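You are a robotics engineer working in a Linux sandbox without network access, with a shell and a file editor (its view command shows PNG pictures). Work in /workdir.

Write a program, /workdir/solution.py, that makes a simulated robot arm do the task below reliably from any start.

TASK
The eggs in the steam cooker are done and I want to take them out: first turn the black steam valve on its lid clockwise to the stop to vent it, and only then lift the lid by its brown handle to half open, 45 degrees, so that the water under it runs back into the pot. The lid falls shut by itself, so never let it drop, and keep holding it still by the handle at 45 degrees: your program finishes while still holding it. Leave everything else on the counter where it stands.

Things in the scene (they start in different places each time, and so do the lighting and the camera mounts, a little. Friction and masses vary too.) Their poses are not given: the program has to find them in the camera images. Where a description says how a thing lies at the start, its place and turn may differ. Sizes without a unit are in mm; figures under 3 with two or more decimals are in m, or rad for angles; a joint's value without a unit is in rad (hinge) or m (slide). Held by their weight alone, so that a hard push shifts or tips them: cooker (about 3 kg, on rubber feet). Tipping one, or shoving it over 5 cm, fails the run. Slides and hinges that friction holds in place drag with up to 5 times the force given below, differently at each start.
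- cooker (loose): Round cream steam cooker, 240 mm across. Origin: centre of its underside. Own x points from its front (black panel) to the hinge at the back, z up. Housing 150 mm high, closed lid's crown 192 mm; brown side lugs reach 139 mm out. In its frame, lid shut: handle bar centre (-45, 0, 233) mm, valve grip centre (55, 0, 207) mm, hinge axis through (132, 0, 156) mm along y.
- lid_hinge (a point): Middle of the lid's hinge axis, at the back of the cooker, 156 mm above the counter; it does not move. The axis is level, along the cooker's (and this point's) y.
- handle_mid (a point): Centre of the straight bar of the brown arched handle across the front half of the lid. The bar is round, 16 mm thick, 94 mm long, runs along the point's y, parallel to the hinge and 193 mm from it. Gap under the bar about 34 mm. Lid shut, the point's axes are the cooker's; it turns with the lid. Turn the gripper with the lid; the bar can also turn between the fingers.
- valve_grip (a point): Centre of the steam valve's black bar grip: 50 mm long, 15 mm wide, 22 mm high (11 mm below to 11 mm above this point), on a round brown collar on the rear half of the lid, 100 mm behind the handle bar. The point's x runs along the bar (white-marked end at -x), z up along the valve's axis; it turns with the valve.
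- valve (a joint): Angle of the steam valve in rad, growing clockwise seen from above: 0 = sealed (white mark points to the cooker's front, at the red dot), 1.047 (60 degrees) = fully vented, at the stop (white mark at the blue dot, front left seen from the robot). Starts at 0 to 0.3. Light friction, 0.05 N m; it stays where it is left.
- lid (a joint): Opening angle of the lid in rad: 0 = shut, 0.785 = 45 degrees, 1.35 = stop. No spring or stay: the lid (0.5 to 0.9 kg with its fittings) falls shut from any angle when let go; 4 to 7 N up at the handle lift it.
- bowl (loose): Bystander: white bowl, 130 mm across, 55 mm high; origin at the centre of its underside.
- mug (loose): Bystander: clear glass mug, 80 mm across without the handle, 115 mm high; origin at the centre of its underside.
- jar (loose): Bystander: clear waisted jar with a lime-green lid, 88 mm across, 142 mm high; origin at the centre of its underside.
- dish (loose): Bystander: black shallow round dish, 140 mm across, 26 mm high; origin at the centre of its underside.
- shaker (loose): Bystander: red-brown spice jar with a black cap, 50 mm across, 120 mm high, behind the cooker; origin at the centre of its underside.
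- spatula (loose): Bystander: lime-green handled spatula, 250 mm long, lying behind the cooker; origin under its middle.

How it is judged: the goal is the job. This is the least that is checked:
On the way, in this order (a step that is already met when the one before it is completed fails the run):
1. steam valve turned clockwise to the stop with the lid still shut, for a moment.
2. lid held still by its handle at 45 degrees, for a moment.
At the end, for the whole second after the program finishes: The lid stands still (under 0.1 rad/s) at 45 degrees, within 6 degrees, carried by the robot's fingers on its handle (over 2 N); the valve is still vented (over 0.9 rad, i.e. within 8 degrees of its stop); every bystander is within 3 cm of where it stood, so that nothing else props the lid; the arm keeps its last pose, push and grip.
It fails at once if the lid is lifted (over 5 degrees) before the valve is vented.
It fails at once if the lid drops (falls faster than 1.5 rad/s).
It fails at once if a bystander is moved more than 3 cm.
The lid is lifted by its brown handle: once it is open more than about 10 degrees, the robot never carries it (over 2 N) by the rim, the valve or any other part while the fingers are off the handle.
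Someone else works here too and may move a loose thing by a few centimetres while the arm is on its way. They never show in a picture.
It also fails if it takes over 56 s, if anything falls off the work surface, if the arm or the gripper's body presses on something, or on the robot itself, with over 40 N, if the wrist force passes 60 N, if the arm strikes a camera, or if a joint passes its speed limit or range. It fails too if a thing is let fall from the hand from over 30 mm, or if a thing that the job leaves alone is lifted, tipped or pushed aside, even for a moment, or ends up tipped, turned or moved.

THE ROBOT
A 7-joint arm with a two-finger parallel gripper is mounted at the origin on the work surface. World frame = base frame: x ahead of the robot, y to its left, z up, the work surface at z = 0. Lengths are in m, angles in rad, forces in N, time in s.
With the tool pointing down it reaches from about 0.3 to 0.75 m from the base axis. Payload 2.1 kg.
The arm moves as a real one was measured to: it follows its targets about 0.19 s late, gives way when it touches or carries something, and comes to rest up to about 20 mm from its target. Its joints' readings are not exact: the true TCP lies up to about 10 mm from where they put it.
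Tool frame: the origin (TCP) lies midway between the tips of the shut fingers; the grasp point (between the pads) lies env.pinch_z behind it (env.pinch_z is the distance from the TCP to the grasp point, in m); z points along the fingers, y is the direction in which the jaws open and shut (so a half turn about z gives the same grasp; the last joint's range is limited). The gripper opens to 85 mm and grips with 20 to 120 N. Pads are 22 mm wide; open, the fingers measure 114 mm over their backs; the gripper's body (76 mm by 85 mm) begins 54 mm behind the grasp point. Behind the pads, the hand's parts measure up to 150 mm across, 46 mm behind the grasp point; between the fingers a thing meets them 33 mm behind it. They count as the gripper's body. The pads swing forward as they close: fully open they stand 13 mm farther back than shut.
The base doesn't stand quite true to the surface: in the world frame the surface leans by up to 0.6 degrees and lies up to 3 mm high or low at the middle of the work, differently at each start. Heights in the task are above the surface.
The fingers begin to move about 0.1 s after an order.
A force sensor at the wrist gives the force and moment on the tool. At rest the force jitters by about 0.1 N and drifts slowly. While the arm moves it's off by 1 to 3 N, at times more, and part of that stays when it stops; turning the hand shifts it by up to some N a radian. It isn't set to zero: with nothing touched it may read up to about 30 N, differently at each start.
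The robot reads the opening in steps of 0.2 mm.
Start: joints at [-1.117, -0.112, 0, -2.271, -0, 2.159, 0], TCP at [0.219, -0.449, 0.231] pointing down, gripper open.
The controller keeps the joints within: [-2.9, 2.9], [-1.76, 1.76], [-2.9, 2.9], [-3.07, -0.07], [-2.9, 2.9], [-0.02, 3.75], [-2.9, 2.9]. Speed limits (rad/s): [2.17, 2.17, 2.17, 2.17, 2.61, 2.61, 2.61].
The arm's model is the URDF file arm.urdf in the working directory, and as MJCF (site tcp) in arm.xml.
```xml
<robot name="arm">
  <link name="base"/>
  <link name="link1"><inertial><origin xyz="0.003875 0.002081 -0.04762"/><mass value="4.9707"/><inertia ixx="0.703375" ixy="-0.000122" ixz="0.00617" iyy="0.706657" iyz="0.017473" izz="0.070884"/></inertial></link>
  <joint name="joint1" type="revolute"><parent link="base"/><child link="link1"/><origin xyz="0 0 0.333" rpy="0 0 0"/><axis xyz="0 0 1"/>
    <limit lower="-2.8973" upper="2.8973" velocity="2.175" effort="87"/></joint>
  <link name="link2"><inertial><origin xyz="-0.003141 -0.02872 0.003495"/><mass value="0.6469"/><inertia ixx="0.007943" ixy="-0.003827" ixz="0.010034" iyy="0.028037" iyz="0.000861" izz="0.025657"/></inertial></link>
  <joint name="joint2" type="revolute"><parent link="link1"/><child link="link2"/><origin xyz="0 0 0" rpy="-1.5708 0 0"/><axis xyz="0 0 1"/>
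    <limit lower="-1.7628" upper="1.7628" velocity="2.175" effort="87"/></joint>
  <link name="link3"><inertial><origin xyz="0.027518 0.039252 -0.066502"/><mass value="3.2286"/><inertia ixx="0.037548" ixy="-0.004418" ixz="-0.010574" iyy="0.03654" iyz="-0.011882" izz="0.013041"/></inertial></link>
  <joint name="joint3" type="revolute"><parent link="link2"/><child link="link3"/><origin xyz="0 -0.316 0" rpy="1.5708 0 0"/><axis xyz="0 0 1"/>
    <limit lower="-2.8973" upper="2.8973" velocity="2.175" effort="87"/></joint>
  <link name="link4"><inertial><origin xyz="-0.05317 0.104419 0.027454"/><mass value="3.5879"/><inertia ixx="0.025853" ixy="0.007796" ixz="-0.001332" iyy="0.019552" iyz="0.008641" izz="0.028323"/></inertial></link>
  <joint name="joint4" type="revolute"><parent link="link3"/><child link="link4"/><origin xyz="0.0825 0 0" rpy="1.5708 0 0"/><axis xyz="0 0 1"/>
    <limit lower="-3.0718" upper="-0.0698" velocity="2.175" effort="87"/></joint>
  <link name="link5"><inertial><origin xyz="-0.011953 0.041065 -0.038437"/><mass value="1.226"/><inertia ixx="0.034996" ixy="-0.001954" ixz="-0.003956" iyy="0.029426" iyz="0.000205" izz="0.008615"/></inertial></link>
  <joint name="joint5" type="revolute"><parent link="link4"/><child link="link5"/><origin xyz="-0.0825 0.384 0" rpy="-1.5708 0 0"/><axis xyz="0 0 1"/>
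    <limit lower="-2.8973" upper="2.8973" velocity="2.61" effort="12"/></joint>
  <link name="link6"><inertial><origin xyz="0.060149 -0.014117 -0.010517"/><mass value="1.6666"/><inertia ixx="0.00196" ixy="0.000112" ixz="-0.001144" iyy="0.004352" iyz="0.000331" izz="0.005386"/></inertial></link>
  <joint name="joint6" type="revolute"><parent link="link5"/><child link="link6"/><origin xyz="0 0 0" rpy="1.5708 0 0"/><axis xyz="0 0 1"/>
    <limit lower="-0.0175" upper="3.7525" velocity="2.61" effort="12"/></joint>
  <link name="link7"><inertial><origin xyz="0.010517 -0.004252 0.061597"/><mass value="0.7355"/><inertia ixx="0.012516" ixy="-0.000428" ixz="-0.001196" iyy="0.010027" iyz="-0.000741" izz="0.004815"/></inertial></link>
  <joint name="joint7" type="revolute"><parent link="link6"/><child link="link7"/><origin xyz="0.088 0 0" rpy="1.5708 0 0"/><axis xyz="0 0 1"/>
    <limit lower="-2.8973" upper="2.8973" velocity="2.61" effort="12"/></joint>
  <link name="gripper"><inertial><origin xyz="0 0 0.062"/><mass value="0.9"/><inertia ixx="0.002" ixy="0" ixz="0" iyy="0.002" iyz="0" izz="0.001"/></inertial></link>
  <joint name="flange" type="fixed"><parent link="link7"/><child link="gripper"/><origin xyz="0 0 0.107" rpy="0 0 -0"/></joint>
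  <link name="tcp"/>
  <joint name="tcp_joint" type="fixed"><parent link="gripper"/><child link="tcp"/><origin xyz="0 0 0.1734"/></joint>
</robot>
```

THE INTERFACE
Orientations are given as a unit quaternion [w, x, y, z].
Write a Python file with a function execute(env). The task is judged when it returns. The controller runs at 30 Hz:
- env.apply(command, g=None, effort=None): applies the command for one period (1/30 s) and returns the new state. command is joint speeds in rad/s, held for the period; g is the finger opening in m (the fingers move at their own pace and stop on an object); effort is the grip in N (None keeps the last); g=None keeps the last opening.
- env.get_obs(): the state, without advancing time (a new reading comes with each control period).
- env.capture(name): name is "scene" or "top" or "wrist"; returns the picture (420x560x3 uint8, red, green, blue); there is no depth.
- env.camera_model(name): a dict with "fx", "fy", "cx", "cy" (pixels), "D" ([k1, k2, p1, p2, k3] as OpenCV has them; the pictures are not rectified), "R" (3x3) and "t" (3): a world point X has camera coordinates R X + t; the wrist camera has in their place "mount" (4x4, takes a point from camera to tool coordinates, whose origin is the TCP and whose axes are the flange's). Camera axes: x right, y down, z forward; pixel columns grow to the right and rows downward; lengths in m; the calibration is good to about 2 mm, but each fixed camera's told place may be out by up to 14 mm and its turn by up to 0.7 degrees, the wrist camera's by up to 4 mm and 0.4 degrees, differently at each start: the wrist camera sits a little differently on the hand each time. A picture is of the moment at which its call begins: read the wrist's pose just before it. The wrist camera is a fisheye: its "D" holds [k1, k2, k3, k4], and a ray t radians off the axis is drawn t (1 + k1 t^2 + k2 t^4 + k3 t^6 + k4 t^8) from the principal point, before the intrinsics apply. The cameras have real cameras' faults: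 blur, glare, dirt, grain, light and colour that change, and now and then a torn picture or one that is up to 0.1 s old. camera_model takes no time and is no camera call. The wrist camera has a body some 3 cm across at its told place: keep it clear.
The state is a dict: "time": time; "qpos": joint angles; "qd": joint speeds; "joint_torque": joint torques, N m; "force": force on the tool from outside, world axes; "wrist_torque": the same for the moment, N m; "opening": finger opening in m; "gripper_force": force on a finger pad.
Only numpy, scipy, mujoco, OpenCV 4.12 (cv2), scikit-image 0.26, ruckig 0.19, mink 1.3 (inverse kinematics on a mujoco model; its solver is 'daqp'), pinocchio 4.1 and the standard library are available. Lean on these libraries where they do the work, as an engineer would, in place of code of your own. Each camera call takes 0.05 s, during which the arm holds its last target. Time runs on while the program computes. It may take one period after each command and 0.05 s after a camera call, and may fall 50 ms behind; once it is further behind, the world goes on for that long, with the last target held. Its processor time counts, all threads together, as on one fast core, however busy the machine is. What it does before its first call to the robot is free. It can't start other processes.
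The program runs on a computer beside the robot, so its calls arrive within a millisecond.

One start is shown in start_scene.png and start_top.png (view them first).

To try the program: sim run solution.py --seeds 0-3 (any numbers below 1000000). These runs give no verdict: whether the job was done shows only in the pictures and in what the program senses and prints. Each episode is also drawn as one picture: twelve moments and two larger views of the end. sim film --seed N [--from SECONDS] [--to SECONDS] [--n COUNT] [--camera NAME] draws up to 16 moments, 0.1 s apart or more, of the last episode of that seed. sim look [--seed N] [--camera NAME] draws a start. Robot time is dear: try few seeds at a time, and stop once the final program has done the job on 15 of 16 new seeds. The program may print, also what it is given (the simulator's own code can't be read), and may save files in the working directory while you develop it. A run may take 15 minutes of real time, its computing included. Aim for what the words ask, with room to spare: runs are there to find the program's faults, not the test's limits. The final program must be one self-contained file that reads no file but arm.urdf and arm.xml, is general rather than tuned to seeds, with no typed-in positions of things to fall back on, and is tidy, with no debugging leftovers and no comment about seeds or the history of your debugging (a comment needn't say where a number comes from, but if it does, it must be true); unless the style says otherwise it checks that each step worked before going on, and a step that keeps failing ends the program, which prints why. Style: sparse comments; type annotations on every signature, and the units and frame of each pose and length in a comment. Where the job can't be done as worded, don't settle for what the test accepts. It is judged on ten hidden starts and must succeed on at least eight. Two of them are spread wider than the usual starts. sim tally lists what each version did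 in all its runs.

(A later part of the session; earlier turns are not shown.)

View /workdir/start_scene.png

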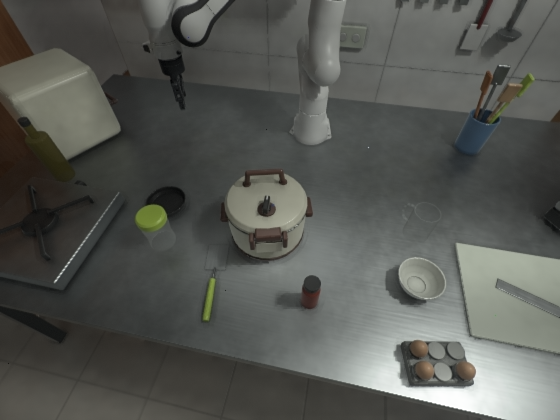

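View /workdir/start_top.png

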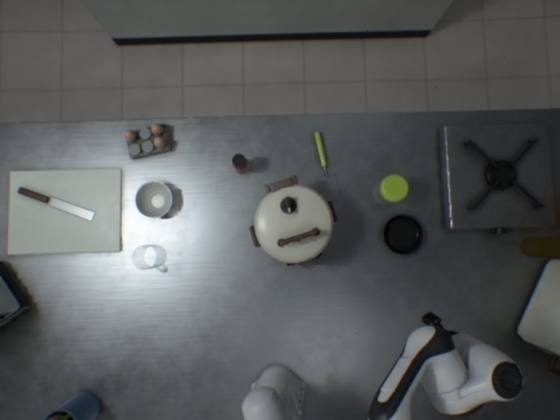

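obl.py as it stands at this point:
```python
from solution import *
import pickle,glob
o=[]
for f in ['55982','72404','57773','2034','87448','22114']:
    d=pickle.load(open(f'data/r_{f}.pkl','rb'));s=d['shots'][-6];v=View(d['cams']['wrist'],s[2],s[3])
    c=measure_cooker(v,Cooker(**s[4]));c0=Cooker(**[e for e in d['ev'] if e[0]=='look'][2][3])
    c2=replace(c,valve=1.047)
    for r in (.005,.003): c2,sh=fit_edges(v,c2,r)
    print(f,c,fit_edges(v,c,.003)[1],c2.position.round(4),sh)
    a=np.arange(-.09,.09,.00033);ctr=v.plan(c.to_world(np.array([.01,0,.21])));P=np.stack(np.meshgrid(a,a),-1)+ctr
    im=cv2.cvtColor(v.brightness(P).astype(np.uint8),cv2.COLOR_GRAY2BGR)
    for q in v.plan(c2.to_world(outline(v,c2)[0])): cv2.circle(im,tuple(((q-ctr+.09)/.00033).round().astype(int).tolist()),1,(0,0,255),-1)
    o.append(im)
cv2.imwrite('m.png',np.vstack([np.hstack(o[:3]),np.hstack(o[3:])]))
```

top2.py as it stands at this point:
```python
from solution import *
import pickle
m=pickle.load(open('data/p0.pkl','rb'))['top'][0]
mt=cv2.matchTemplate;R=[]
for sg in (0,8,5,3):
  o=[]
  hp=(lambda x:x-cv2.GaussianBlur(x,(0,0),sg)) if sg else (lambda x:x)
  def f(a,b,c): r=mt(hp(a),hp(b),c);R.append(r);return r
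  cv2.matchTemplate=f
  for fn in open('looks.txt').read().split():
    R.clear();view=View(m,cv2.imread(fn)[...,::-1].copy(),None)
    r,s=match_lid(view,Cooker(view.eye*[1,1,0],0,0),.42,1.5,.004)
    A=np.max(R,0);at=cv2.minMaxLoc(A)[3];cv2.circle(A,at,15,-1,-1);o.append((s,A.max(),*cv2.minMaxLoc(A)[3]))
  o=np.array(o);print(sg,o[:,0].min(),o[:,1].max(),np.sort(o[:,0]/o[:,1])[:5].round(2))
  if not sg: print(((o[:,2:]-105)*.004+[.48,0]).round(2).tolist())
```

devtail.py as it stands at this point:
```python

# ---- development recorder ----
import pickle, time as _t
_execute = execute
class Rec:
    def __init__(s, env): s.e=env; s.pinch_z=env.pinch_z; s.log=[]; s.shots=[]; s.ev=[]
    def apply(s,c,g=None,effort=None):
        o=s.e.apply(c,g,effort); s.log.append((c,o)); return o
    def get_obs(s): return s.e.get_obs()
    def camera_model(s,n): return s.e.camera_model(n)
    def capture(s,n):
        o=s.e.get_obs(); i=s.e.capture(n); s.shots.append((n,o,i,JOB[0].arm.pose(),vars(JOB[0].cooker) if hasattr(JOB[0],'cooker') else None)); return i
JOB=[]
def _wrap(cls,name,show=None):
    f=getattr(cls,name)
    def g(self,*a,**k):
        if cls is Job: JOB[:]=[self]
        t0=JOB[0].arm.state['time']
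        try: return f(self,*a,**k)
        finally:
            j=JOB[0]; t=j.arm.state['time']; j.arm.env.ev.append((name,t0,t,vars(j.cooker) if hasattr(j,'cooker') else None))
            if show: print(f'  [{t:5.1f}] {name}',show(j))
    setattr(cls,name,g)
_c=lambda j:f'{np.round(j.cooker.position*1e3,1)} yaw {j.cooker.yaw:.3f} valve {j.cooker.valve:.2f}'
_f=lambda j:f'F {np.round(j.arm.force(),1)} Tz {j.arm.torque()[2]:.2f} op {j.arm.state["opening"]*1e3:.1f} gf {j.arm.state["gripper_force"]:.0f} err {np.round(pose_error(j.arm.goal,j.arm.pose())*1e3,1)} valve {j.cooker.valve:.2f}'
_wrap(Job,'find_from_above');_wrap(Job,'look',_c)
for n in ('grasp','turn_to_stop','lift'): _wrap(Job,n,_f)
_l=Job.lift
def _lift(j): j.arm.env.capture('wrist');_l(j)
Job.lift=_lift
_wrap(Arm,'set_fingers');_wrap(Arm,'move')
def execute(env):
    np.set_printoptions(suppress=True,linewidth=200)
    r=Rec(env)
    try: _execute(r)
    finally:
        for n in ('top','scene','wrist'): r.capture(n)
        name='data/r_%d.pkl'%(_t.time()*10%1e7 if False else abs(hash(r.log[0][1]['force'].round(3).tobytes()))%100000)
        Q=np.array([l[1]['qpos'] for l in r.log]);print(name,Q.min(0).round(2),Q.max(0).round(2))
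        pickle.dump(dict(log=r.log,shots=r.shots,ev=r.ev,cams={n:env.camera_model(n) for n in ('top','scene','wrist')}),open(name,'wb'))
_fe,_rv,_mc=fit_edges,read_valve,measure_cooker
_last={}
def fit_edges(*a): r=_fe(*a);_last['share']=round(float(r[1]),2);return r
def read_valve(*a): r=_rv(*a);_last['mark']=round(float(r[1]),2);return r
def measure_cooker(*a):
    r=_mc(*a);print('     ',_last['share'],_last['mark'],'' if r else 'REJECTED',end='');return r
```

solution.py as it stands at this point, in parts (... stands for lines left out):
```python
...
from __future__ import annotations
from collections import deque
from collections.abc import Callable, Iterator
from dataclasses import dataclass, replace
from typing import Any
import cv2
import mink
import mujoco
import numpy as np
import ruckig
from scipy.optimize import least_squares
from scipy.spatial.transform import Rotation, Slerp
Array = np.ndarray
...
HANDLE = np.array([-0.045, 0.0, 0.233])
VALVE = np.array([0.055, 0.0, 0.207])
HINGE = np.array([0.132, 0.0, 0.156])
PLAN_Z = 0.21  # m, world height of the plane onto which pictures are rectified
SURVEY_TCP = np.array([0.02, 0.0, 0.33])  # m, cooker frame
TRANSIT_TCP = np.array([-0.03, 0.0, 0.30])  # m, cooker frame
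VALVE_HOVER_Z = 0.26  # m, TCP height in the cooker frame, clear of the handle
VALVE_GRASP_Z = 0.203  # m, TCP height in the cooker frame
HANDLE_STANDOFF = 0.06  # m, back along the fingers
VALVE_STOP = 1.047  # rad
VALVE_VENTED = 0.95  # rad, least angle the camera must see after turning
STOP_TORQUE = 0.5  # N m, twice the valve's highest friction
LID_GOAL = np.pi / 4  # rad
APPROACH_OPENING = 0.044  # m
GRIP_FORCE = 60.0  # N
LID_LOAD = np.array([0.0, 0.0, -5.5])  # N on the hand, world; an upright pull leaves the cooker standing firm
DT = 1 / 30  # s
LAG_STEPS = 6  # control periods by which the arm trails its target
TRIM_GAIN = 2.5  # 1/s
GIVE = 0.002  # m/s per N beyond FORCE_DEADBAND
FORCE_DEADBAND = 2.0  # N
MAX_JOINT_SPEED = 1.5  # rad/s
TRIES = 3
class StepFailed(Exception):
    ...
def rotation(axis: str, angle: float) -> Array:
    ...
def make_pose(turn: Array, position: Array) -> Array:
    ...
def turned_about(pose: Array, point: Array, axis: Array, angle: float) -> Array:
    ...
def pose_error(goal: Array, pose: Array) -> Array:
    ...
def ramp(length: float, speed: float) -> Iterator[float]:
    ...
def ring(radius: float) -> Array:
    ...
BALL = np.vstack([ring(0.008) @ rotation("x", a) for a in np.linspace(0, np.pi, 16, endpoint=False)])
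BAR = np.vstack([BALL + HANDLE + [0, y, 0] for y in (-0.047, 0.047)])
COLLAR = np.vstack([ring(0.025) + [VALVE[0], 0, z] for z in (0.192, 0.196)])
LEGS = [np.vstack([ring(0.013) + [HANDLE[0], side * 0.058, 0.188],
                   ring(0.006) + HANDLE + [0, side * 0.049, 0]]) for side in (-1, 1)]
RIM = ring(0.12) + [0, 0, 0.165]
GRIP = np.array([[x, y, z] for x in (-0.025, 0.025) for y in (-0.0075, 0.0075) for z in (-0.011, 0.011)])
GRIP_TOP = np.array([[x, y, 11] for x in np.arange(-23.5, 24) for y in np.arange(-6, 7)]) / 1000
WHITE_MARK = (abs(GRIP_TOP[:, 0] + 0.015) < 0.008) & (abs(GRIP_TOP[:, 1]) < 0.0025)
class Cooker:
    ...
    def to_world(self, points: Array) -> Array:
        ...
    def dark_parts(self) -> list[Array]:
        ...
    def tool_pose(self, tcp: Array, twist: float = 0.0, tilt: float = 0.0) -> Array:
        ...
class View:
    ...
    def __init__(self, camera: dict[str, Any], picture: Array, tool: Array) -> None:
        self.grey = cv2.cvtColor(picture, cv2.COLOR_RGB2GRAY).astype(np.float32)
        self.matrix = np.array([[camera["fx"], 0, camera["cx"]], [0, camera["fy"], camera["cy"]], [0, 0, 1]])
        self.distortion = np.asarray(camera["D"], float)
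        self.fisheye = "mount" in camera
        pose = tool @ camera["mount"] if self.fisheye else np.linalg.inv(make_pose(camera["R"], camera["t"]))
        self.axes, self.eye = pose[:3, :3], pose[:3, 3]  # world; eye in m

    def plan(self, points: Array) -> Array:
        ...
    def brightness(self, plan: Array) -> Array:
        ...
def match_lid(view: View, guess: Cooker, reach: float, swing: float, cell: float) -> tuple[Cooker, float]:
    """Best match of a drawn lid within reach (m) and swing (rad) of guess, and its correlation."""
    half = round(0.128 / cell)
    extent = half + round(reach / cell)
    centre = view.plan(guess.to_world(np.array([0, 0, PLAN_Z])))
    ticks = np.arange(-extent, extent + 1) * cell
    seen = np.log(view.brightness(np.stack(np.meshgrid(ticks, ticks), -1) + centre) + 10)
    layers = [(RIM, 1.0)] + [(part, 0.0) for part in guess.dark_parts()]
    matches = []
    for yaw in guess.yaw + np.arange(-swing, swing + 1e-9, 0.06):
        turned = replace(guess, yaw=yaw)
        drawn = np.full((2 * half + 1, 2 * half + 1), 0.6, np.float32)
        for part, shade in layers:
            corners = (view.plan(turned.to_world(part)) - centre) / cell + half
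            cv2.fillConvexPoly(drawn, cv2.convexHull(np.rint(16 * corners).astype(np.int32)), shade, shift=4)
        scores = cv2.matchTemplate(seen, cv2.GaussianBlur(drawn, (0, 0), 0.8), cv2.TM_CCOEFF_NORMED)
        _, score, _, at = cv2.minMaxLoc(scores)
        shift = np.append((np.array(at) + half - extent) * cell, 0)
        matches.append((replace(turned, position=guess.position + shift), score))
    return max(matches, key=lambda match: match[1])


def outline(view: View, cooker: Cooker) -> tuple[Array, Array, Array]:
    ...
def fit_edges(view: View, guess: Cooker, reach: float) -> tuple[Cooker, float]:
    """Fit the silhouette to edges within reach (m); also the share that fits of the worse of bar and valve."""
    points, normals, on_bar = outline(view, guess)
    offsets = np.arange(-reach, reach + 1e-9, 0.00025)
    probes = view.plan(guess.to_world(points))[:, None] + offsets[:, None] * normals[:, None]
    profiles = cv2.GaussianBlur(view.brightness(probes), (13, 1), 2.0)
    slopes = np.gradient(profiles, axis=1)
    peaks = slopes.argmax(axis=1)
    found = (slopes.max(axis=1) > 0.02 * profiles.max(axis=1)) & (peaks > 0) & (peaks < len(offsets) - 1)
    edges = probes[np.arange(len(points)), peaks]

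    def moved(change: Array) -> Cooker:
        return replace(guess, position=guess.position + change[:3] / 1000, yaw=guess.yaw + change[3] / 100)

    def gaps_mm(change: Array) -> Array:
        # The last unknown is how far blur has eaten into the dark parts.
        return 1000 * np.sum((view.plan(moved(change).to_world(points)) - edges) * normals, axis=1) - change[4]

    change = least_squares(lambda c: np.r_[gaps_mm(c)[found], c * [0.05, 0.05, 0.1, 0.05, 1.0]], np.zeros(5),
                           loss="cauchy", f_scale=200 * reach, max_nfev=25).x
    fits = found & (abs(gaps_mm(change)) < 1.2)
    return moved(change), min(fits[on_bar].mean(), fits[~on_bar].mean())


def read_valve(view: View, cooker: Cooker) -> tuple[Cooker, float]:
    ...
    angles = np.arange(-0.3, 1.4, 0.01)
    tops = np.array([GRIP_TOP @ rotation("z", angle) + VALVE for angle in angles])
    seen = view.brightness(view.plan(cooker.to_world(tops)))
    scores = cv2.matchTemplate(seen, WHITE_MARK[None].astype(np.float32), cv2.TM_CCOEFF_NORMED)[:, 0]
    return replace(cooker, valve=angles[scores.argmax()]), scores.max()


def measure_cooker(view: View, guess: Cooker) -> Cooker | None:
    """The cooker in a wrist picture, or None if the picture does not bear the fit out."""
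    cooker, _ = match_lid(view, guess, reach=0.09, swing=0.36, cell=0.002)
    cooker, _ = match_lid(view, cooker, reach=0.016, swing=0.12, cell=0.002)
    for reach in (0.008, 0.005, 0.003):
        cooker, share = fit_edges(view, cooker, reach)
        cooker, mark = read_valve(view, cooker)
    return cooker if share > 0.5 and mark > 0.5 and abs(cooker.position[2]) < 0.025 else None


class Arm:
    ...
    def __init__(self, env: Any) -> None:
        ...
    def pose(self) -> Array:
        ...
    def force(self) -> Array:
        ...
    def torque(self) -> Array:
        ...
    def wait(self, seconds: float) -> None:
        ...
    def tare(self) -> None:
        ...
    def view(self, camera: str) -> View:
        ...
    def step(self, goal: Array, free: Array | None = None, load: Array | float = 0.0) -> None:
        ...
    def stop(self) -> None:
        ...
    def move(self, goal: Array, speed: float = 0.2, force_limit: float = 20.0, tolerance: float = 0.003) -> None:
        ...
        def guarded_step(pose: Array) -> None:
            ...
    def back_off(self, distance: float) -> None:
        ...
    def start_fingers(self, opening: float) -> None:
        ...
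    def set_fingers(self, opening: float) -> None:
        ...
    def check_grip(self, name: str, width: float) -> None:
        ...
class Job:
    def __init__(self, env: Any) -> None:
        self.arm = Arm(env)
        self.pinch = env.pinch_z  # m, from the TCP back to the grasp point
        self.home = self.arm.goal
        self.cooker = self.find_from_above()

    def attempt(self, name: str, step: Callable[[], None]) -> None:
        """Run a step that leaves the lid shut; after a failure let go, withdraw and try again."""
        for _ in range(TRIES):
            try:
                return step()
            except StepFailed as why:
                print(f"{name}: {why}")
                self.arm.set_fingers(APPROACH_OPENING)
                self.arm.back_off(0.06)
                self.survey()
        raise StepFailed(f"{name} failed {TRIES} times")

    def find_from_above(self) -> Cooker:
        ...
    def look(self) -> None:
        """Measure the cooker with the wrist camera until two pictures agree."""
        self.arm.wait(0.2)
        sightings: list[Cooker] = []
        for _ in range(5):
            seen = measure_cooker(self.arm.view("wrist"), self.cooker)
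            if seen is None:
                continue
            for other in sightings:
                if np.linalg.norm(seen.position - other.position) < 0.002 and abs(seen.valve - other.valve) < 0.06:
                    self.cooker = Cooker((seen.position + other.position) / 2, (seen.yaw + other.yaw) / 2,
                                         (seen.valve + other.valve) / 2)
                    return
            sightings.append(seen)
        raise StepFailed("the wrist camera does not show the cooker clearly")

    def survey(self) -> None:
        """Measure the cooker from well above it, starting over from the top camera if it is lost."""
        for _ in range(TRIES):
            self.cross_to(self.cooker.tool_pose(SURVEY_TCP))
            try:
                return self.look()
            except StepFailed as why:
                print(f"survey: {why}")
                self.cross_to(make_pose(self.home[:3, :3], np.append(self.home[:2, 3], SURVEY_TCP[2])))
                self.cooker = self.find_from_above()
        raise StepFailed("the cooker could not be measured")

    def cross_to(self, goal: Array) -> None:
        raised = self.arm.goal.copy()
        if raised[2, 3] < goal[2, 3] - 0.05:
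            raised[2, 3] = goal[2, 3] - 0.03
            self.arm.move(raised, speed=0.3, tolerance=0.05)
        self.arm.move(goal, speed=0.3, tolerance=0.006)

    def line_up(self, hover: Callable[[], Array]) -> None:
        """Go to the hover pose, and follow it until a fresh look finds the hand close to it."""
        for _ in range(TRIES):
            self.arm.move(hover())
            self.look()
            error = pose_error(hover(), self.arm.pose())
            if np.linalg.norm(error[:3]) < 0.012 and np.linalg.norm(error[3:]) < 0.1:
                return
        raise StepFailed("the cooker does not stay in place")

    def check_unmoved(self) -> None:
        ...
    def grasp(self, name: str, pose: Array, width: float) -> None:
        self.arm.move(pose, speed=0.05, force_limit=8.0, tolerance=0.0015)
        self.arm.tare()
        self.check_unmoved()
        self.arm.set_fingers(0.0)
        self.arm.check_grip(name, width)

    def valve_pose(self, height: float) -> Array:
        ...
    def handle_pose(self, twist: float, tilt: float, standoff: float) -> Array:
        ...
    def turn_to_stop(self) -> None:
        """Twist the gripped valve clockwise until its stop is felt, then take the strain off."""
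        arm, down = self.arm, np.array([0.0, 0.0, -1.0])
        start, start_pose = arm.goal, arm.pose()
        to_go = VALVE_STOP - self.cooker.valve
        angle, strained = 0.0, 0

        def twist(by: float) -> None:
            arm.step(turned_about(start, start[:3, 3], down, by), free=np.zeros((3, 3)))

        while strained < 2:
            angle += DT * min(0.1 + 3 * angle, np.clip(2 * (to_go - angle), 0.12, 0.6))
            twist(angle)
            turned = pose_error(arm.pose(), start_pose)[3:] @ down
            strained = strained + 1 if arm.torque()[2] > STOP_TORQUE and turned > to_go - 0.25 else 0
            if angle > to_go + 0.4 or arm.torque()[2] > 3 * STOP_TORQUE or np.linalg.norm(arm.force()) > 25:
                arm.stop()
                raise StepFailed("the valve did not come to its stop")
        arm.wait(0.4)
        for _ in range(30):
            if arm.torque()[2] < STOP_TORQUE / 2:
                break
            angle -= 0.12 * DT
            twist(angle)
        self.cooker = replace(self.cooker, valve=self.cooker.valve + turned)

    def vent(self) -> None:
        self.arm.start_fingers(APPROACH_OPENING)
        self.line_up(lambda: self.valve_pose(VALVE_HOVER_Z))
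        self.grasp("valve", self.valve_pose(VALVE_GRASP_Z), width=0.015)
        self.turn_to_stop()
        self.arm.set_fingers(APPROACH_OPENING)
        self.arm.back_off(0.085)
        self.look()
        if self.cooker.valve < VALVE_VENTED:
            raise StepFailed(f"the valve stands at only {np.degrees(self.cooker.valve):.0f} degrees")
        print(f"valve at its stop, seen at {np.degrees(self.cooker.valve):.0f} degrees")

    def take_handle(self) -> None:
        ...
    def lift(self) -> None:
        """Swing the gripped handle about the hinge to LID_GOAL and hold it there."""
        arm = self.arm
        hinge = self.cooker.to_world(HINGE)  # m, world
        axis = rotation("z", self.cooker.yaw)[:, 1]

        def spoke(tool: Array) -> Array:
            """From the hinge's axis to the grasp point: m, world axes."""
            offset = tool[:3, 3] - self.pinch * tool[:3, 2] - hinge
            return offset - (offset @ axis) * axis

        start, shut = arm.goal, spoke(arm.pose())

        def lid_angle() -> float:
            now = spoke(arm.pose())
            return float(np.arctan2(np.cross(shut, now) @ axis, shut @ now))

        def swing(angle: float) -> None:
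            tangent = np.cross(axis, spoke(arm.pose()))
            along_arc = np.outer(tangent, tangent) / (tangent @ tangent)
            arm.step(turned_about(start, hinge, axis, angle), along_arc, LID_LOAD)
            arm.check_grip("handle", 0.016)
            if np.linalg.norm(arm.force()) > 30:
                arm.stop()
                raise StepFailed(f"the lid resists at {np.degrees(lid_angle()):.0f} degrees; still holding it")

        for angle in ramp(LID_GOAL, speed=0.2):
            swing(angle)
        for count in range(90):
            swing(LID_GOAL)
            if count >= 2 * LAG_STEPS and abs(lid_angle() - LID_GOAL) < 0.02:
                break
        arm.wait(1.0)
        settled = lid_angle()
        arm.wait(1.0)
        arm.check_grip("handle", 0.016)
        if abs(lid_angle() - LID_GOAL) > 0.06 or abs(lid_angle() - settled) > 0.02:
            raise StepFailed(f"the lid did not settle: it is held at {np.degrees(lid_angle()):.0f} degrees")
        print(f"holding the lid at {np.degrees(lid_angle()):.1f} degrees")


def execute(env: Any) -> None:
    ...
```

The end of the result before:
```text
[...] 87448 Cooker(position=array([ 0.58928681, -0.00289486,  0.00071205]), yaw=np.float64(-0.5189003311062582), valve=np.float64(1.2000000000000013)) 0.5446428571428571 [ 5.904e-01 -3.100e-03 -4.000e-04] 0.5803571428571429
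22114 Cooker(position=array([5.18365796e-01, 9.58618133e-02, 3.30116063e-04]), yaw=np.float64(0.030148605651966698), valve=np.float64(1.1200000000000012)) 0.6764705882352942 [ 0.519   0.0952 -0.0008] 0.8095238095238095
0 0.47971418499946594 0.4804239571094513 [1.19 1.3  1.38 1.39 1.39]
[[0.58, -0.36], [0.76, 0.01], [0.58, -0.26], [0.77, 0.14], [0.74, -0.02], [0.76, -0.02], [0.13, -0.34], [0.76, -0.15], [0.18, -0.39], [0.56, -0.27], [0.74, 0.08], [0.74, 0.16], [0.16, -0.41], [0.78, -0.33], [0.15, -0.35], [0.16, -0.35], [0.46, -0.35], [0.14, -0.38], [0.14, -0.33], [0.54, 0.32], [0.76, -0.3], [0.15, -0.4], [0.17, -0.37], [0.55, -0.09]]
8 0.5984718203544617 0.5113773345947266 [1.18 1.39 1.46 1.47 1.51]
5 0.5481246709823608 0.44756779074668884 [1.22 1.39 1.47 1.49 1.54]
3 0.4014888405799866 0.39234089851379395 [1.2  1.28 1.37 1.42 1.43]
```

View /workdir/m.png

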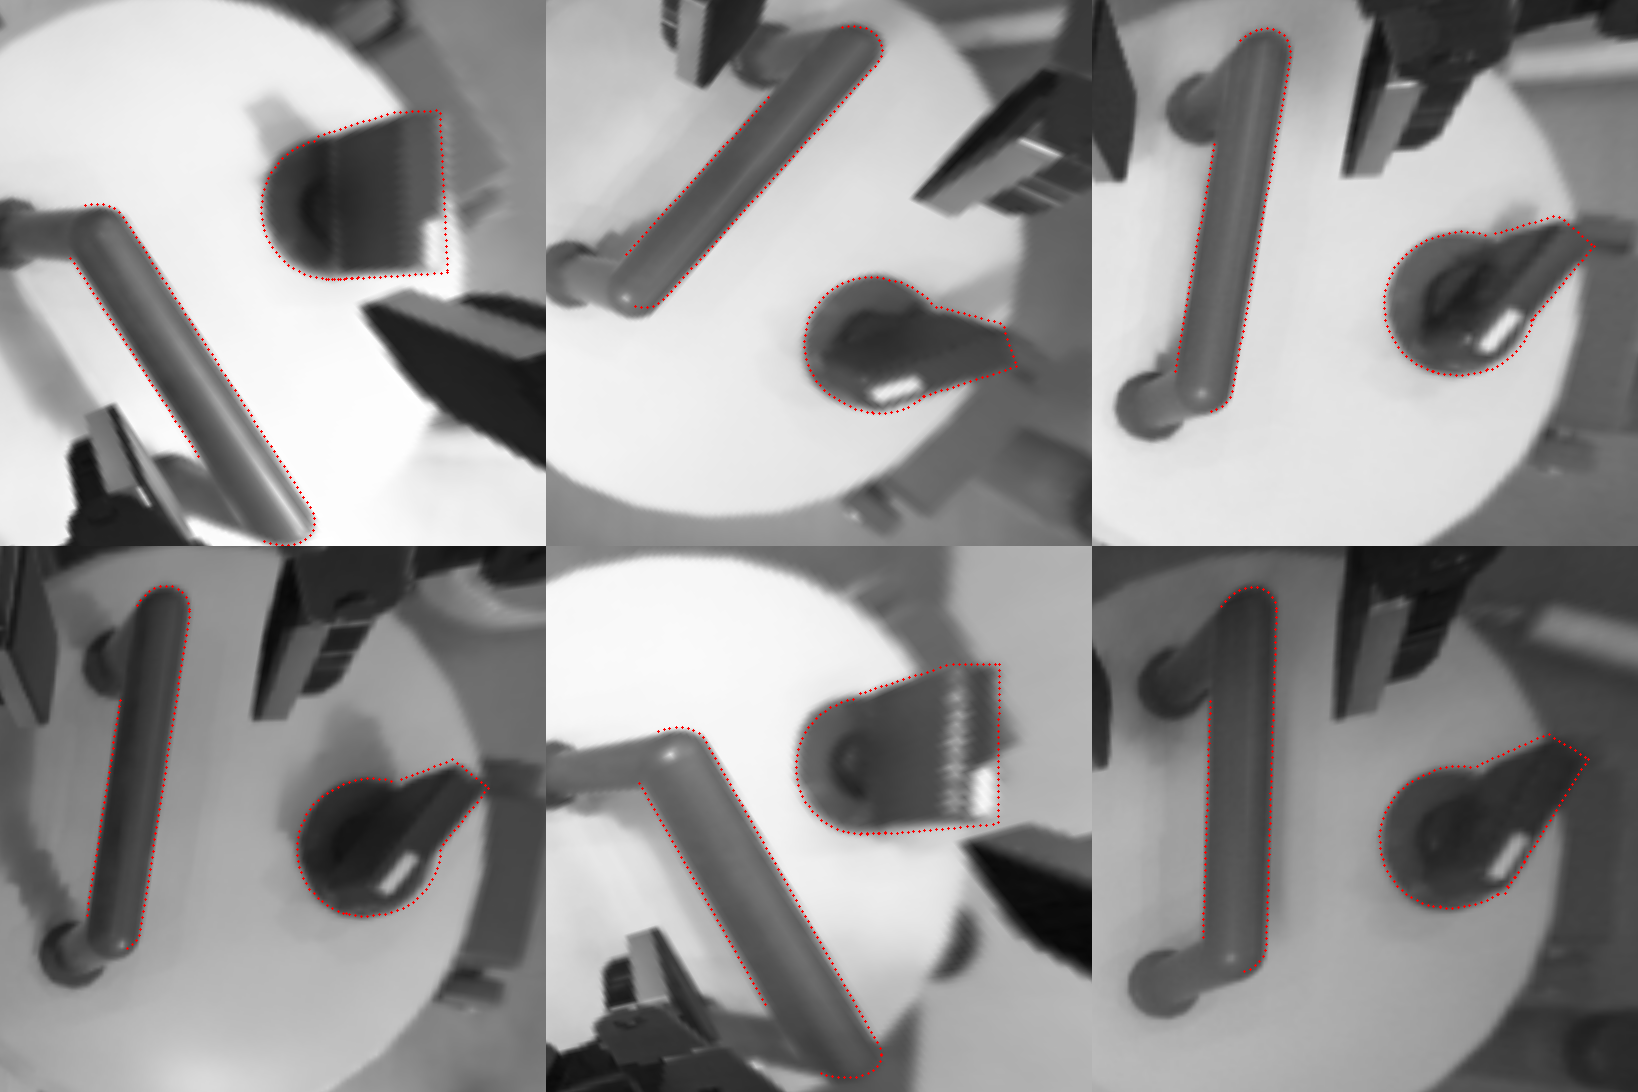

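```bash
cd /workdir; python - <<'E'
s=open('solution.py').read()
def r(a,b,n=1):
    global s
    assert s.count(a)==n,a
    s=s.replace(a,b)
r('''    half = round(0.128 / cell)
''','''
    def detail(picture: Array) -> Array:
        return picture - cv2.GaussianBlur(picture, (0, 0), 0.024 / cell)

    half = round(0.128 / cell)
''')
r("seen = np.log(view.brightness(np.stack(np.meshgrid(ticks, ticks), -1) + centre) + 10)","seen = detail(np.log(view.brightness(np.stack(np.meshgrid(ticks, ticks), -1) + centre) + 10))")
r("cv2.matchTemplate(seen, cv2.GaussianBlur(drawn, (0, 0), 0.8),","cv2.matchTemplate(seen, detail(cv2.GaussianBlur(drawn, (0, 0), 0.8)),")
r("abs(gaps_mm(change)) < 1.2","abs(gaps_mm(change)) < 1.5")
r("def measure_cooker(view: View, guess: Cooker) ->","def measure_cooker(view: View, guess: Cooker, valve_known: bool) ->")
r('''    for reach in (0.008, 0.005, 0.003):
        cooker, share = fit_edges(view, cooker, reach)
        cooker, mark = read_valve(view, cooker)
    return cooker if share > 0.5 and''','''    mark = 1.0
    for reach in (0.008, 0.005, 0.003):
        cooker, share = fit_edges(view, cooker, reach)
        if not valve_known:
            cooker, mark = read_valve(view, cooker)
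    return cooker if share > 0.45 and''')
r('self.arm.view("wrist"), self.cooker)\n','self.arm.view("wrist"), self.cooker, self.vented)\n')
r('''        self.home = self.arm.goal
''','''        self.home = self.arm.goal
        self.vented = False
''')
r('''        print(f"valve at its stop''','''        self.vented = True
        print(f"valve at its stop''')
open('solution.py','w').write(s)
E
for s in $(seq 100 123); do sim look --seed $s --camera scene; done | awk '{print $2}' > looks2.txt
cat > top2.py <<'E'
from solution import *
import pickle,glob
import solution as S
P=pickle.load(open('data/p0.pkl','rb'))
mt=cv2.matchTemplate;R=[]
def f(a,b,c): r=mt(a,b,c);R.append(r);return r
cv2.matchTemplate=f
for fs in zip(open('looks.txt').read().split(),open('looks2.txt').read().split()):
  for n,fn in zip(('top','scene'),fs):
    R.clear();view=View(P[n][0],cv2.imread(fn)[...,::-1].copy(),None)
    r,s=match_lid(view,Cooker(np.array([.48,0,0]),0,0),.42,1.5,.004)
    A=np.max(R,0);at=cv2.minMaxLoc(A)[3];cv2.circle(A,at,15,-1,-1);c,s2=match_lid(view,r,.03,.24,.003)
    print(n,c.position[:2].round(2),'%.2f | %.2f %.2f %.2f'%(c.yaw,s,A.max(),s2),end='    ')
  print()
cv2.matchTemplate=mt
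fe=S.fit_edges;L=[]
def g(*a): r=fe(*a);L.append(r[1]);return r
S.fit_edges=g
rng=np.random.default_rng(0)
for fn in ['55982','72404','57773','2034','87448','22114','21333','46265']:
    d=pickle.load(open(f'data/r_{fn}.pkl','rb'));ev=[e for e in d['ev'] if e[0]=='look'];out=[]
    for k,e in enumerate(ev[:4]):
        s=[s for s in d['shots'] if s[1]['time']<=e[2]+.01][-1];v=View(d['cams']['wrist'],s[2],s[3]);c=Cooker(**e[3])
        if k==3:c=replace(c,valve=1.03)
        res=[]
        for i in range(5):
            a=rng.uniform(0,7);m=measure_cooker(v,Cooker(c.position*[1,1,0]+[.055*np.cos(a),.055*np.sin(a),0],c.yaw+rng.uniform(-.2,.2),c.valve if k else 0),k==3)
            res.append((L[-1],np.linalg.norm(m.position-c.position)*1e3 if m else 99))
        res=np.array(res);out.append('%.2f/%.1f'%(res[:,0].min(),res[:,1].max()))
    for e in [e for e in d['ev'] if e[0]=='grasp']:
        s=[s for s in d['shots'] if s[1]['time']<e[2]-.2][-1];v=View(d['cams']['wrist'],s[2],s[3]);c=Cooker(**s[4])
        for sh in (0,.02):
            cc=replace(c,position=c.position+[sh*.6,sh*.8,0]);out.append('(%.2f %.2f)'%(match_lid(v,cc,.006,.06,.002)[1],match_lid(v,cc,.05,.18,.002)[1]))
    print(fn,*out)
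E
python top2.py
```

```text
top [0.47 0.14] -0.24 | 0.70 0.40 0.72    scene [0.51 0.12] -0.24 | 0.60 0.35 0.62    
top [0.55 0.07] 0.42 | 0.71 0.34 0.75    scene [0.56 0.04] 0.48 | 0.66 0.39 0.71    
top [ 0.56 -0.02] -0.54 | 0.67 0.38 0.69    scene [ 0.58 -0.04] -0.60 | 0.59 0.40 0.67    
top [ 0.59 -0.06] 0.72 | 0.68 0.39 0.72    scene [ 0.6  -0.08] 0.72 | 0.63 0.40 0.64    
top [0.48 0.02] -0.48 | 0.77 0.46 0.77    scene [0.55 0.02] -0.54 | 0.59 0.39 0.59    
top [0.48 0.15] -0.12 | 0.58 0.48 0.58    scene [0.51 0.14] -0.12 | 0.71 0.46 0.74    
top [ 0.48 -0.09] 0.12 | 0.73 0.42 0.75    scene [ 0.5  -0.09] 0.12 | 0.72 0.39 0.72    
top [ 0.48 -0.02] 0.12 | 0.60 0.40 0.61    scene [ 0.5  -0.02] 0.18 | 0.43 0.43 0.44    
top [ 0.57 -0.08] 0.12 | 0.65 0.39 0.67    scene [ 0.6  -0.07] 0.06 | 0.56 0.42 0.58    
top [0.56 0.02] -0.48 | 0.71 0.41 0.74    scene [ 0.62 -0.01] -0.48 | 0.59 0.42 0.67    
top [0.49 0.02] 0.36 | 0.73 0.44 0.74    scene [0.56 0.01] 0.36 | 0.60 0.41 0.62    
top [ 0.54 -0.14] 0.24 | 0.66 0.40 0.68    scene [ 0.61 -0.15] 0.24 | 0.50 0.40 0.55    
top [ 0.55 -0.01] -0.18 | 0.75 0.36 0.76    scene [0.59 0.  ] -0.24 | 0.61 0.43 0.63    
top [ 0.51 -0.17] -0.18 | 0.71 0.41 0.74    scene [ 0.55 -0.16] -0.18 | 0.54 0.43 0.62    
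top [ 0.41 -0.19] 0.12 | 0.68 0.46 0.69    scene [ 0.46 -0.19] 0.12 | 0.61 0.42 0.62    
top [0.48 0.01] 0.36 | 0.70 0.38 0.71    scene [ 0.54 -0.01] 0.36 | 0.60 0.42 0.61    
top [0.52 0.06] 0.18 | 0.72 0.41 0.74    scene [0.54 0.06] 0.24 | 0.66 0.38 0.69    
top [ 0.51 -0.05] 0.66 | 0.69 0.40 0.71    scene [ 0.57 -0.04] 0.66 | 0.69 0.45 0.74    
top [0.56 0.11] -0.60 | 0.68 0.38 0.70    scene [0.61 0.08] -0.54 | 0.59 0.40 0.63    
top [0.55 0.08] -0.36 | 0.72 0.38 0.74    scene [0.63 0.06] -0.36 | 0.47 0.41 0.53    
top [ 0.49 -0.19] -0.24 | 0.60 0.42 0.62    scene [ 0.53 -0.2 ] -0.24 | 0.65 0.41 0.68    
top [0.52 0.  ] 0.24 | 0.74 0.43 0.75    scene [0.58 0.03] 0.18 | 0.54 0.44 0.53    
top [ 0.58 -0.1 ] -0.66 | 0.75 0.39 0.77    scene [0.86 0.15] -1.20 | 0.49 0.49 0.43    
top [ 0.5 -0.2] -0.60 | 0.66 0.42 0.68    scene [ 0.58 -0.19] -0.66 | 0.49 0.47 0.62    
55982 0.97/0.3 0.99/0.0 0.95/0.1 0.79/2.0 (0.42 0.41) (0.30 0.41) (0.35 0.35) (0.26 0.34)
72404 0.99/0.1 0.98/0.1 0.99/0.2 0.87/0.3 (0.56 0.56) (0.28 0.52) (0.45 0.45) (0.19 0.37)
57773 0.95/0.1 0.97/0.0 0.93/0.1 0.82/1.1 (0.45 0.45) (0.31 0.41) (0.37 0.37) (0.15 0.31)
2034 0.92/0.1 0.92/0.1 0.94/0.1 0.88/1.3 (0.43 0.43) (0.25 0.42) (0.44 0.44) (0.21 0.39)
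87448 0.98/0.1 0.98/0.1 0.99/0.1 0.66/2.8 (0.45 0.44) (0.33 0.44) (0.37 0.37) (0.26 0.36)
22114 0.97/0.1 0.98/0.1 0.93/0.1 0.87/0.6 (0.55 0.54) (0.34 0.52) (0.43 0.43) (0.21 0.36)
21333 0.96/0.3 0.97/0.1 0.97/0.1 0.86/1.2 (0.58 0.57) (0.34 0.54) (0.47 0.47) (0.21 0.39)
46265 0.95/0.3 0.92/0.2 0.95/0.1 0.93/0.2 (0.39 0.38) (0.23 0.36) (0.44 0.44) (0.18 0.38)
```

```bash
cd /workdir; sed -i 's/_mc=fit_edges/_mc=fit_edges/' devtail.py
mk(){ cat solution.py devtail.py > $1; cat >> $1 <<E
_lu=Job.line_up;_n=[0]
def _line(j,h):
    _lu(j,h);_n[0]+=1
    if _n[0]==$2: j.cooker=replace(j.cooker,position=j.cooker.position+np.array($3));print('INJECTED')
Job.line_up=_line
E
}; mk inj1.py 1 "[.012,.026,0]"; mk inj2.py 2 "[.028,.012,0]"; sim run inj1.py --seeds 120; sim run inj2.py --seeds 122
```

```text
seed 120: ran (43.4 s, 0.32 s of it while the program computed)
  peaks (forces smoothed over 0.04 s; joint_speed as a share of its limit): {'wrist_N': 11.05, 'joint_speed': 0.45}
  printed:
          0.71 0.86       0.73 0.85   [  4.4] look [ 474.4 -194.1   -5.4] yaw -0.277 valve 0.05
          0.73 0.88       0.73 0.88   [  7.0] look [ 473.7 -191.7   -3.7] yaw -0.279 valve 0.04
    INJECTED
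      [  8.7] grasp F [-3.7  1.   4.4] Tz -0.06 op 44.0 gf 2 err [-0.   0.3 -0.5  4.6 -0.5  2.5] valve 0.04
    venting: the hand met something on its way
          0.62 0.84       0.61 0.84   [ 13.2] look [ 475.8 -193.5   -3.9] yaw -0.280 valve 0.03
          0.75 0.88       0.73 0.88   [ 16.1] look [ 473.7 -191.7   -4.1] yaw -0.283 valve 0.02
      [ 20.2] grasp F [ 1.   0.6 -0.6] Tz -0.12 op 13.6 gf 60 err [-2.2 -3.5  0.6 -5.1  3.4 -2.7] valve 0.02
      [ 24.6] turn_to_stop F [-1.2 -0.3 -1.6] Tz 0.24 op 13.6 gf 59 err [-2.1 -3.2  0.6 -5.1  3.4 23.1] valve 1.05
          0.54 0.69       0.57 0.69   [ 27.0] look [ 473.9 -189.1   -2.1] yaw -0.295 valve 1.01
    valve at its stop, seen at 58 degrees
          0.87 0.69       0.84 0.69   [ 30.7] look [ 476.  -182.9   -3.2] yaw -0.266 valve 1.01
      [ 34.9] grasp F [ 1.9 -0.3 -0.9] Tz 0.12 op 14.2 gf 58 err [-1.5  0.3 -1.   1.2  5.7 -1.2] valve 1.01
    holding the lid at 45.7 degrees
      [ 42.0] lift F [-3.3 -0.8 -7. ] Tz -0.28 op 14.2 gf 59 err [ -1.7   9.9  -0.1 -10.   11.3   7.6] valve 1.01
    data/r_24744.pkl [-1.12 -0.66 -0.08 -2.83 -0.02  1.4  -0.1 ] [-0.31  0.37  0.09 -1.38  0.07  2.81  1.5 ]
seed 120 drawn, picture: /workdir/pics/film_12_120.png
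1 run
seed 122: ran (53.83 s, 0.12 s of it while the program computed)
  peaks (forces smoothed over 0.04 s; joint_speed as a share of its limit): {'wrist_N': 8.54, 'joint_speed': 0.51}
  printed:
          0.81 0.87       0.77 0.89   [  4.6] look [ 563.3 -118.9   -1. ] yaw -0.635 valve 0.30
          0.98 0.91       0.97 0.91   [  7.5] look [ 562.2 -118.5   -2.5] yaw -0.635 valve 0.25
      [ 11.7] grasp F [ 0.8 -0.1 -0.8] Tz 0.06 op 13.7 gf 61 err [-0.6  0.1  1.1 -0.1  0.4 -0.8] valve 0.25
      [ 15.8] turn_to_stop F [-1.9 -0.2 -0.3] Tz 0.22 op 13.7 gf 61 err [ 1.5  0.8  1.2 -3.5 -0.5  8.5] valve 1.06
          0.94 0.9       0.95 0.9   [ 18.2] look [ 562.7 -119.6   -2. ] yaw -0.638 valve 1.02
    valve at its stop, seen at 58 degrees
          0.7 0.9       0.7 0.9   [ 23.5] look [ 563.7 -107.6    0.6] yaw -0.619 valve 1.02
          0.6 0.9       0.65 0.9   [ 24.8] look [ 563.4 -107.9    1.6] yaw -0.618 valve 1.02
    INJECTED
      [ 28.6] grasp F [-0.  -0.   0.1] Tz 0.01 op 44.0 gf 1 err [-1.4 -0.   2.1 -1.4 -3.  -0.2] valve 1.02
    taking the handle: the cooker is no longer where it was measured
          0.92 0.9       0.91 0.9   [ 34.2] look [ 564.8 -119.7   -0.6] yaw -0.637 valve 1.02
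          0.66 0.9       0.71 0.9   [ 38.7] look [ 563.6 -107.8    0.6] yaw -0.618 valve 1.02
          0.71 0.9       0.75 0.9   [ 40.4] look [ 564.  -107.7    1.2] yaw -0.617 valve 1.02
      [ 44.5] grasp F [ 3.5 -0.3 -2.5] Tz 0.22 op 14.2 gf 59 err [-0.3 -1.5  0.6  1.   0.8 -3.5] valve 1.02
    holding the lid at 45.7 degrees
      [ 52.4] lift F [-2.3 -1.9 -5.1] Tz 0.03 op 14.2 gf 59 err [ 3.9 10.1  2.3 28.7 -9.9 15.3] valve 1.02
    data/r_73367.pkl [-1.12 -0.42 -0.01 -2.66 -0.66  1.46 -1.2 ] [-0.15  0.47  0.31 -1.23  0.06  2.8   1.45]
seed 122 drawn, picture: /workdir/pics/film_13_122.png
1 run
```

```bash
cd /workdir; cat > obl.py <<'E'
from solution import *
import pickle,glob
o=[]
d=pickle.load(open(f'data/r_24744.pkl','rb'));ev=[e for e in d['ev'] if e[0]=='look']
for e in ev:
    s=[s for s in d['shots'] if s[1]['time']<=e[2]+.01][-1];v=View(d['cams']['wrist'],s[2],s[3]);c=Cooker(**e[3])
    a=np.arange(-.09,.09,.00033);ctr=v.plan(c.to_world(np.array([.01,0,.21])));P=np.stack(np.meshgrid(a,a),-1)+ctr
    ch=[]
    for k in (2,1,0): v.grey=s[2][...,k].astype(np.float32);ch.append(v.brightness(P))
    im=np.dstack(ch).astype(np.uint8).copy()
    for q in v.plan(c.to_world(outline(v,c)[0])): cv2.circle(im,tuple(((q-ctr+.09)/.00033).round().astype(int).tolist()),1,(0,0,255),-1)
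    o.append(im)
cv2.imwrite('m.png',np.vstack([np.hstack(o[:3]),np.hstack(o[3:])]))
E
python obl.py
```

View /workdir/m.png

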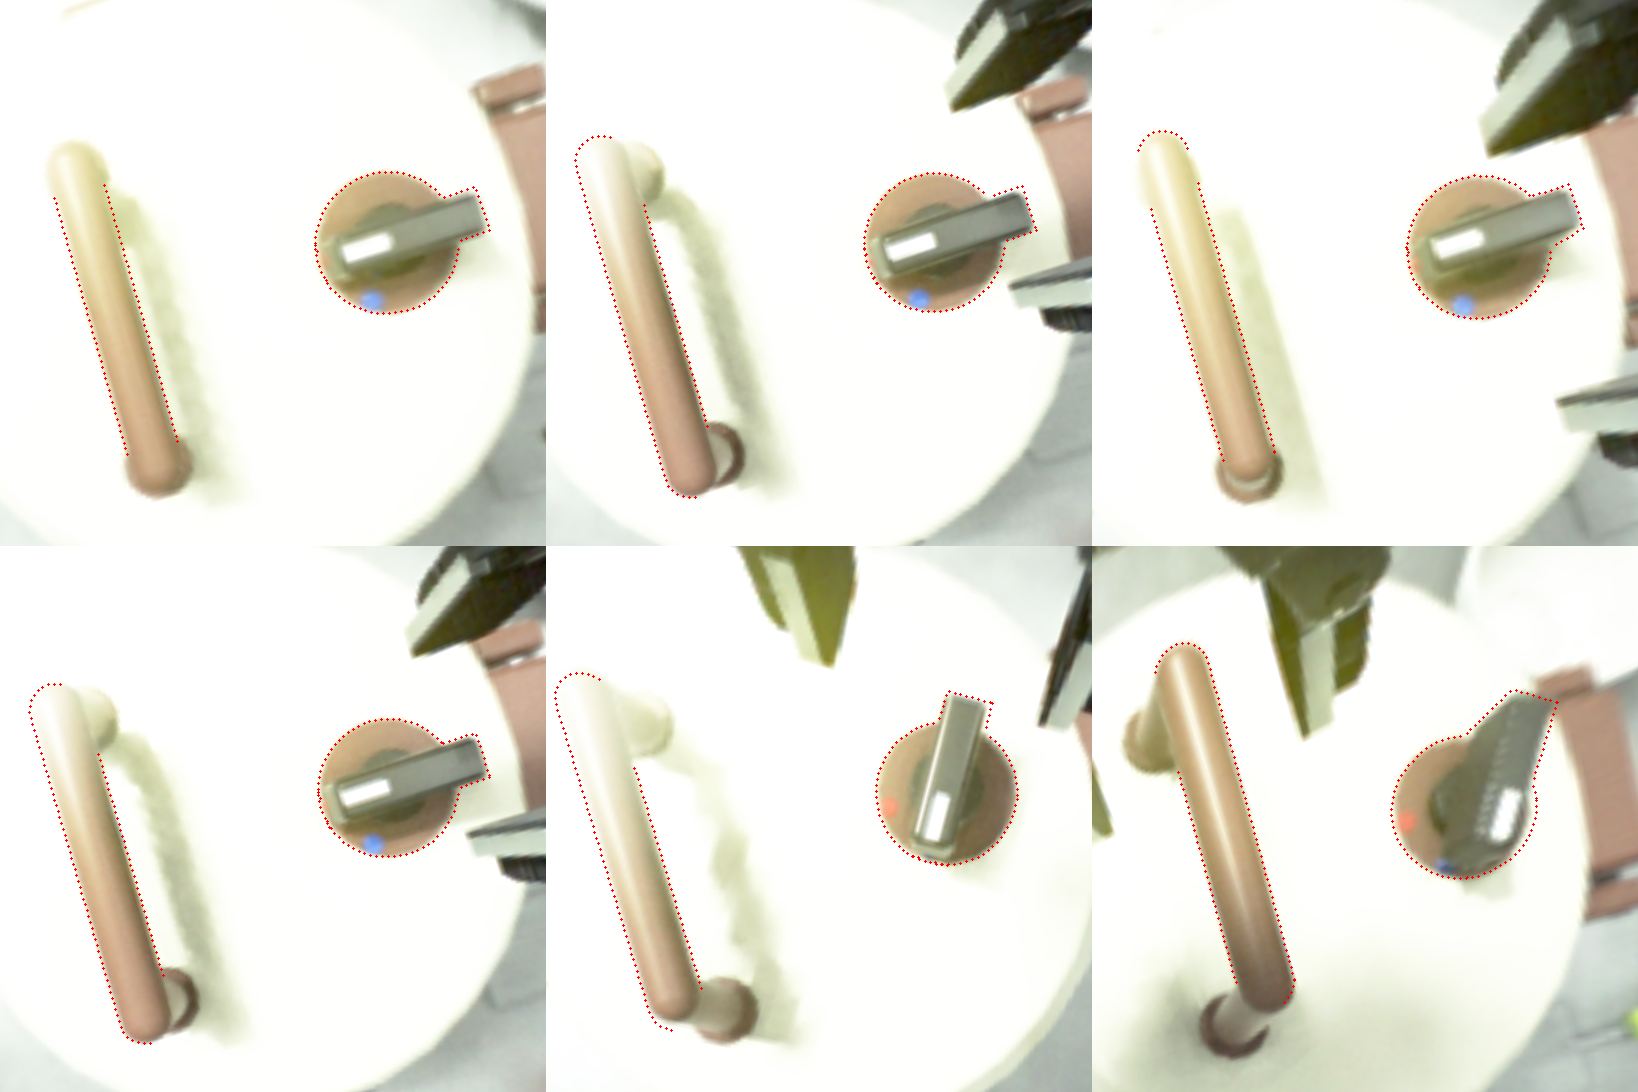

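```bash
cd /workdir; python - <<'E'
s=open('solution.py').read()
def r(a,b,n=1):
    global s
    assert s.count(a)==n,a
    s=s.replace(a,b)
i=s.index('    def survey(self');j=s.index('    def cross_to(self')
s=s[:i]+'''    def survey(self, twist: float = 0.0) -> None:
        """Measure the cooker from well above it; failing that from another side, then via the top camera."""
        for tried in range(TRIES):
            if tried == TRIES - 1:
                self.cross_to(make_pose(self.home[:3, :3], np.append(self.home[:2, 3], SURVEY_TCP[2])))
                self.cooker = self.find_from_above()
            self.cross_to(self.cooker.tool_pose(SURVEY_TCP, twist - np.copysign(0.6 * tried, twist)))
            try:
                return self.look()
            except StepFailed as why:
                print(f"survey: {why}")
        raise StepFailed("the cooker could not be measured")

'''+s[j:]
r('''                self.survey()
''','''                self.survey(twist=self.cooker.yaw - np.arctan2(self.arm.goal[1, 0], self.arm.goal[0, 0]))
''')
r("np.linalg.norm(error[:3]) < 0.012 and","np.linalg.norm(error[:3]) < 0.016 and")
r("speed=0.05, force_limit=8.0, tolerance=0.0015","speed=0.055, force_limit=8.0, tolerance=0.002")
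r('''        arm.wait(1.0)
        settled = lid_angle()
        arm.wait(1.0)''','''        arm.wait(0.6)
        settled = lid_angle()
        arm.wait(0.8)''')
r('''        self.vented = False
''','''        self.stop_felt = False
        self.vented = False
''')
r('''valve=self.cooker.valve + turned)
''','''valve=self.cooker.valve + turned)
        self.stop_felt = True
''')
i=s.index('        self.arm.start_fingers(APPROACH_OPENING)');j=s.index('        if self.cooker.valve < VALVE_VENTED')
s=s[:i]+"        if not self.stop_felt or self.cooker.valve < VALVE_VENTED:\n"+''.join('    '+l+'\n' for l in s[i:j].splitlines())+s[j:]
r("self.grey = cv2.cvtColor(picture, cv2.COLOR_RGB2GRAY).astype(np.float32)","self.grey = picture.min(axis=2).astype(np.float32)  # the darkest channel outlasts glare")
r("> 0.02 * profiles","> 0.012 * profiles")
open('solution.py','w').write(s)
E
cat > cmp.py <<'E'
from solution import *
import pickle,glob
import solution as S
fe=S.fit_edges;rv=S.read_valve;L=[];M=[]
def g(*a): r=fe(*a);L.append(r[1]);return r
def h(*a): r=rv(*a);M.append(r[1]);return r
S.fit_edges=g;S.read_valve=h
rng=np.random.default_rng(0);fa=[]
for fn in sorted(glob.glob('data/r_*.pkl')):
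    d=pickle.load(open(fn,'rb'));ev=[e for e in d['ev'] if e[0]=='look'];out=[]
    for k,e in enumerate(ev):
        s=[s for s in d['shots'] if s[1]['time']<=e[2]+.01][-1];v=View(d['cams']['wrist'],s[2],s[3]);c=Cooker(**e[3])
        known=s[3][2,2]>-.97
        if known:c=replace(c,valve=1.03)
        a=rng.uniform(0,7);u=np.array([np.cos(a),np.sin(a),0]);m=measure_cooker(v,Cooker(c.position*[1,1,0]+.055*u,c.yaw+rng.uniform(-.2,.2),c.valve if k else 0),known)
        out.append('%.2f,%.2f/%.1f'%(L[-1],M[-1],np.linalg.norm(m.position-c.position)*1e3 if m else 99))
        m=measure_cooker(v,replace(c,position=c.position+.2*u),known);fa.append((L[-1],m is not None))
    print(fn[5:],*out)
fa=np.array(fa);print('wrong guesses: max share',fa[:,0].max(),'accepted',fa[:,1].sum(),len(fa))
P=pickle.load(open('data/p0.pkl','rb'));mt=cv2.matchTemplate;R=[];o=[]
def f(a,b,c): r=mt(a,b,c);R.append(r);return r
cv2.matchTemplate=f
for fn in open('looks.txt').read().split():
    R.clear();view=View(P['top'][0],cv2.imread(fn)[...,::-1].copy(),None)
    r,s=match_lid(view,Cooker(np.array([.48,0,0]),0,0),.42,1.5,.004)
    A=np.max(R,0);at=cv2.minMaxLoc(A)[3];cv2.circle(A,at,15,-1,-1);o.append((s,A.max()))
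o=np.array(o);print(o[:,0].min(),o[:,1].max(),np.sort(o[:,0]/o[:,1])[:5])
E
python cmp.py
```

```text
r_2034.pkl 0.94,0.85/0.1 0.93,0.84/0.0 0.99,0.93/0.1 0.91,0.30/1.4
r_21333.pkl 0.97,0.92/0.4 0.98,0.89/0.1 0.97,0.94/0.1 0.90,0.17/1.1
r_22114.pkl 0.99,0.92/0.1 0.98,0.94/0.1 0.93,0.91/0.1 0.88,0.20/0.4 0.88,0.20/0.6
r_24744.pkl 0.99,0.86/0.4 0.86,0.88/0.3 0.98,0.83/0.3 0.88,0.88/0.2 0.76,0.74/1.0 0.87,0.41/0.5
r_46265.pkl 0.95,0.84/0.3 0.95,0.85/0.3 0.97,0.90/0.1 0.99,0.21/0.8 0.99,0.21/0.8
r_55982.pkl 0.98,0.92/0.2 0.99,0.93/0.1 0.99,0.91/0.2 0.85,0.28/2.4
r_57773.pkl 0.98,0.93/0.2 0.99,0.95/0.0 0.93,0.92/0.1 0.86,0.51/0.9
r_72404.pkl 0.97,0.92/0.1 0.99,0.93/0.1 0.99,0.91/0.0 0.87,0.42/0.4
r_73367.pkl 0.92,0.90/0.2 0.98,0.91/0.1 0.97,0.90/0.1 0.83,0.11/0.4 0.82,0.11/1.1 0.93,0.91/0.1 0.85,0.06/0.7 0.85,0.06/1.2
r_8279.pkl 0.99,0.92/0.1 1.00,0.92/0.0 0.98,0.84/0.1 0.87,0.12/0.1
r_87448.pkl 0.99,0.92/0.0 1.00,0.91/0.0 0.99,0.89/0.0 0.68,0.48/1.3
wrong guesses: max share 0.41904761904761906 accepted 0.0 52
0.5483797788619995 0.4968331456184387 [1.10375039 1.21437971 1.40268941 1.4082252  1.40925827]
```

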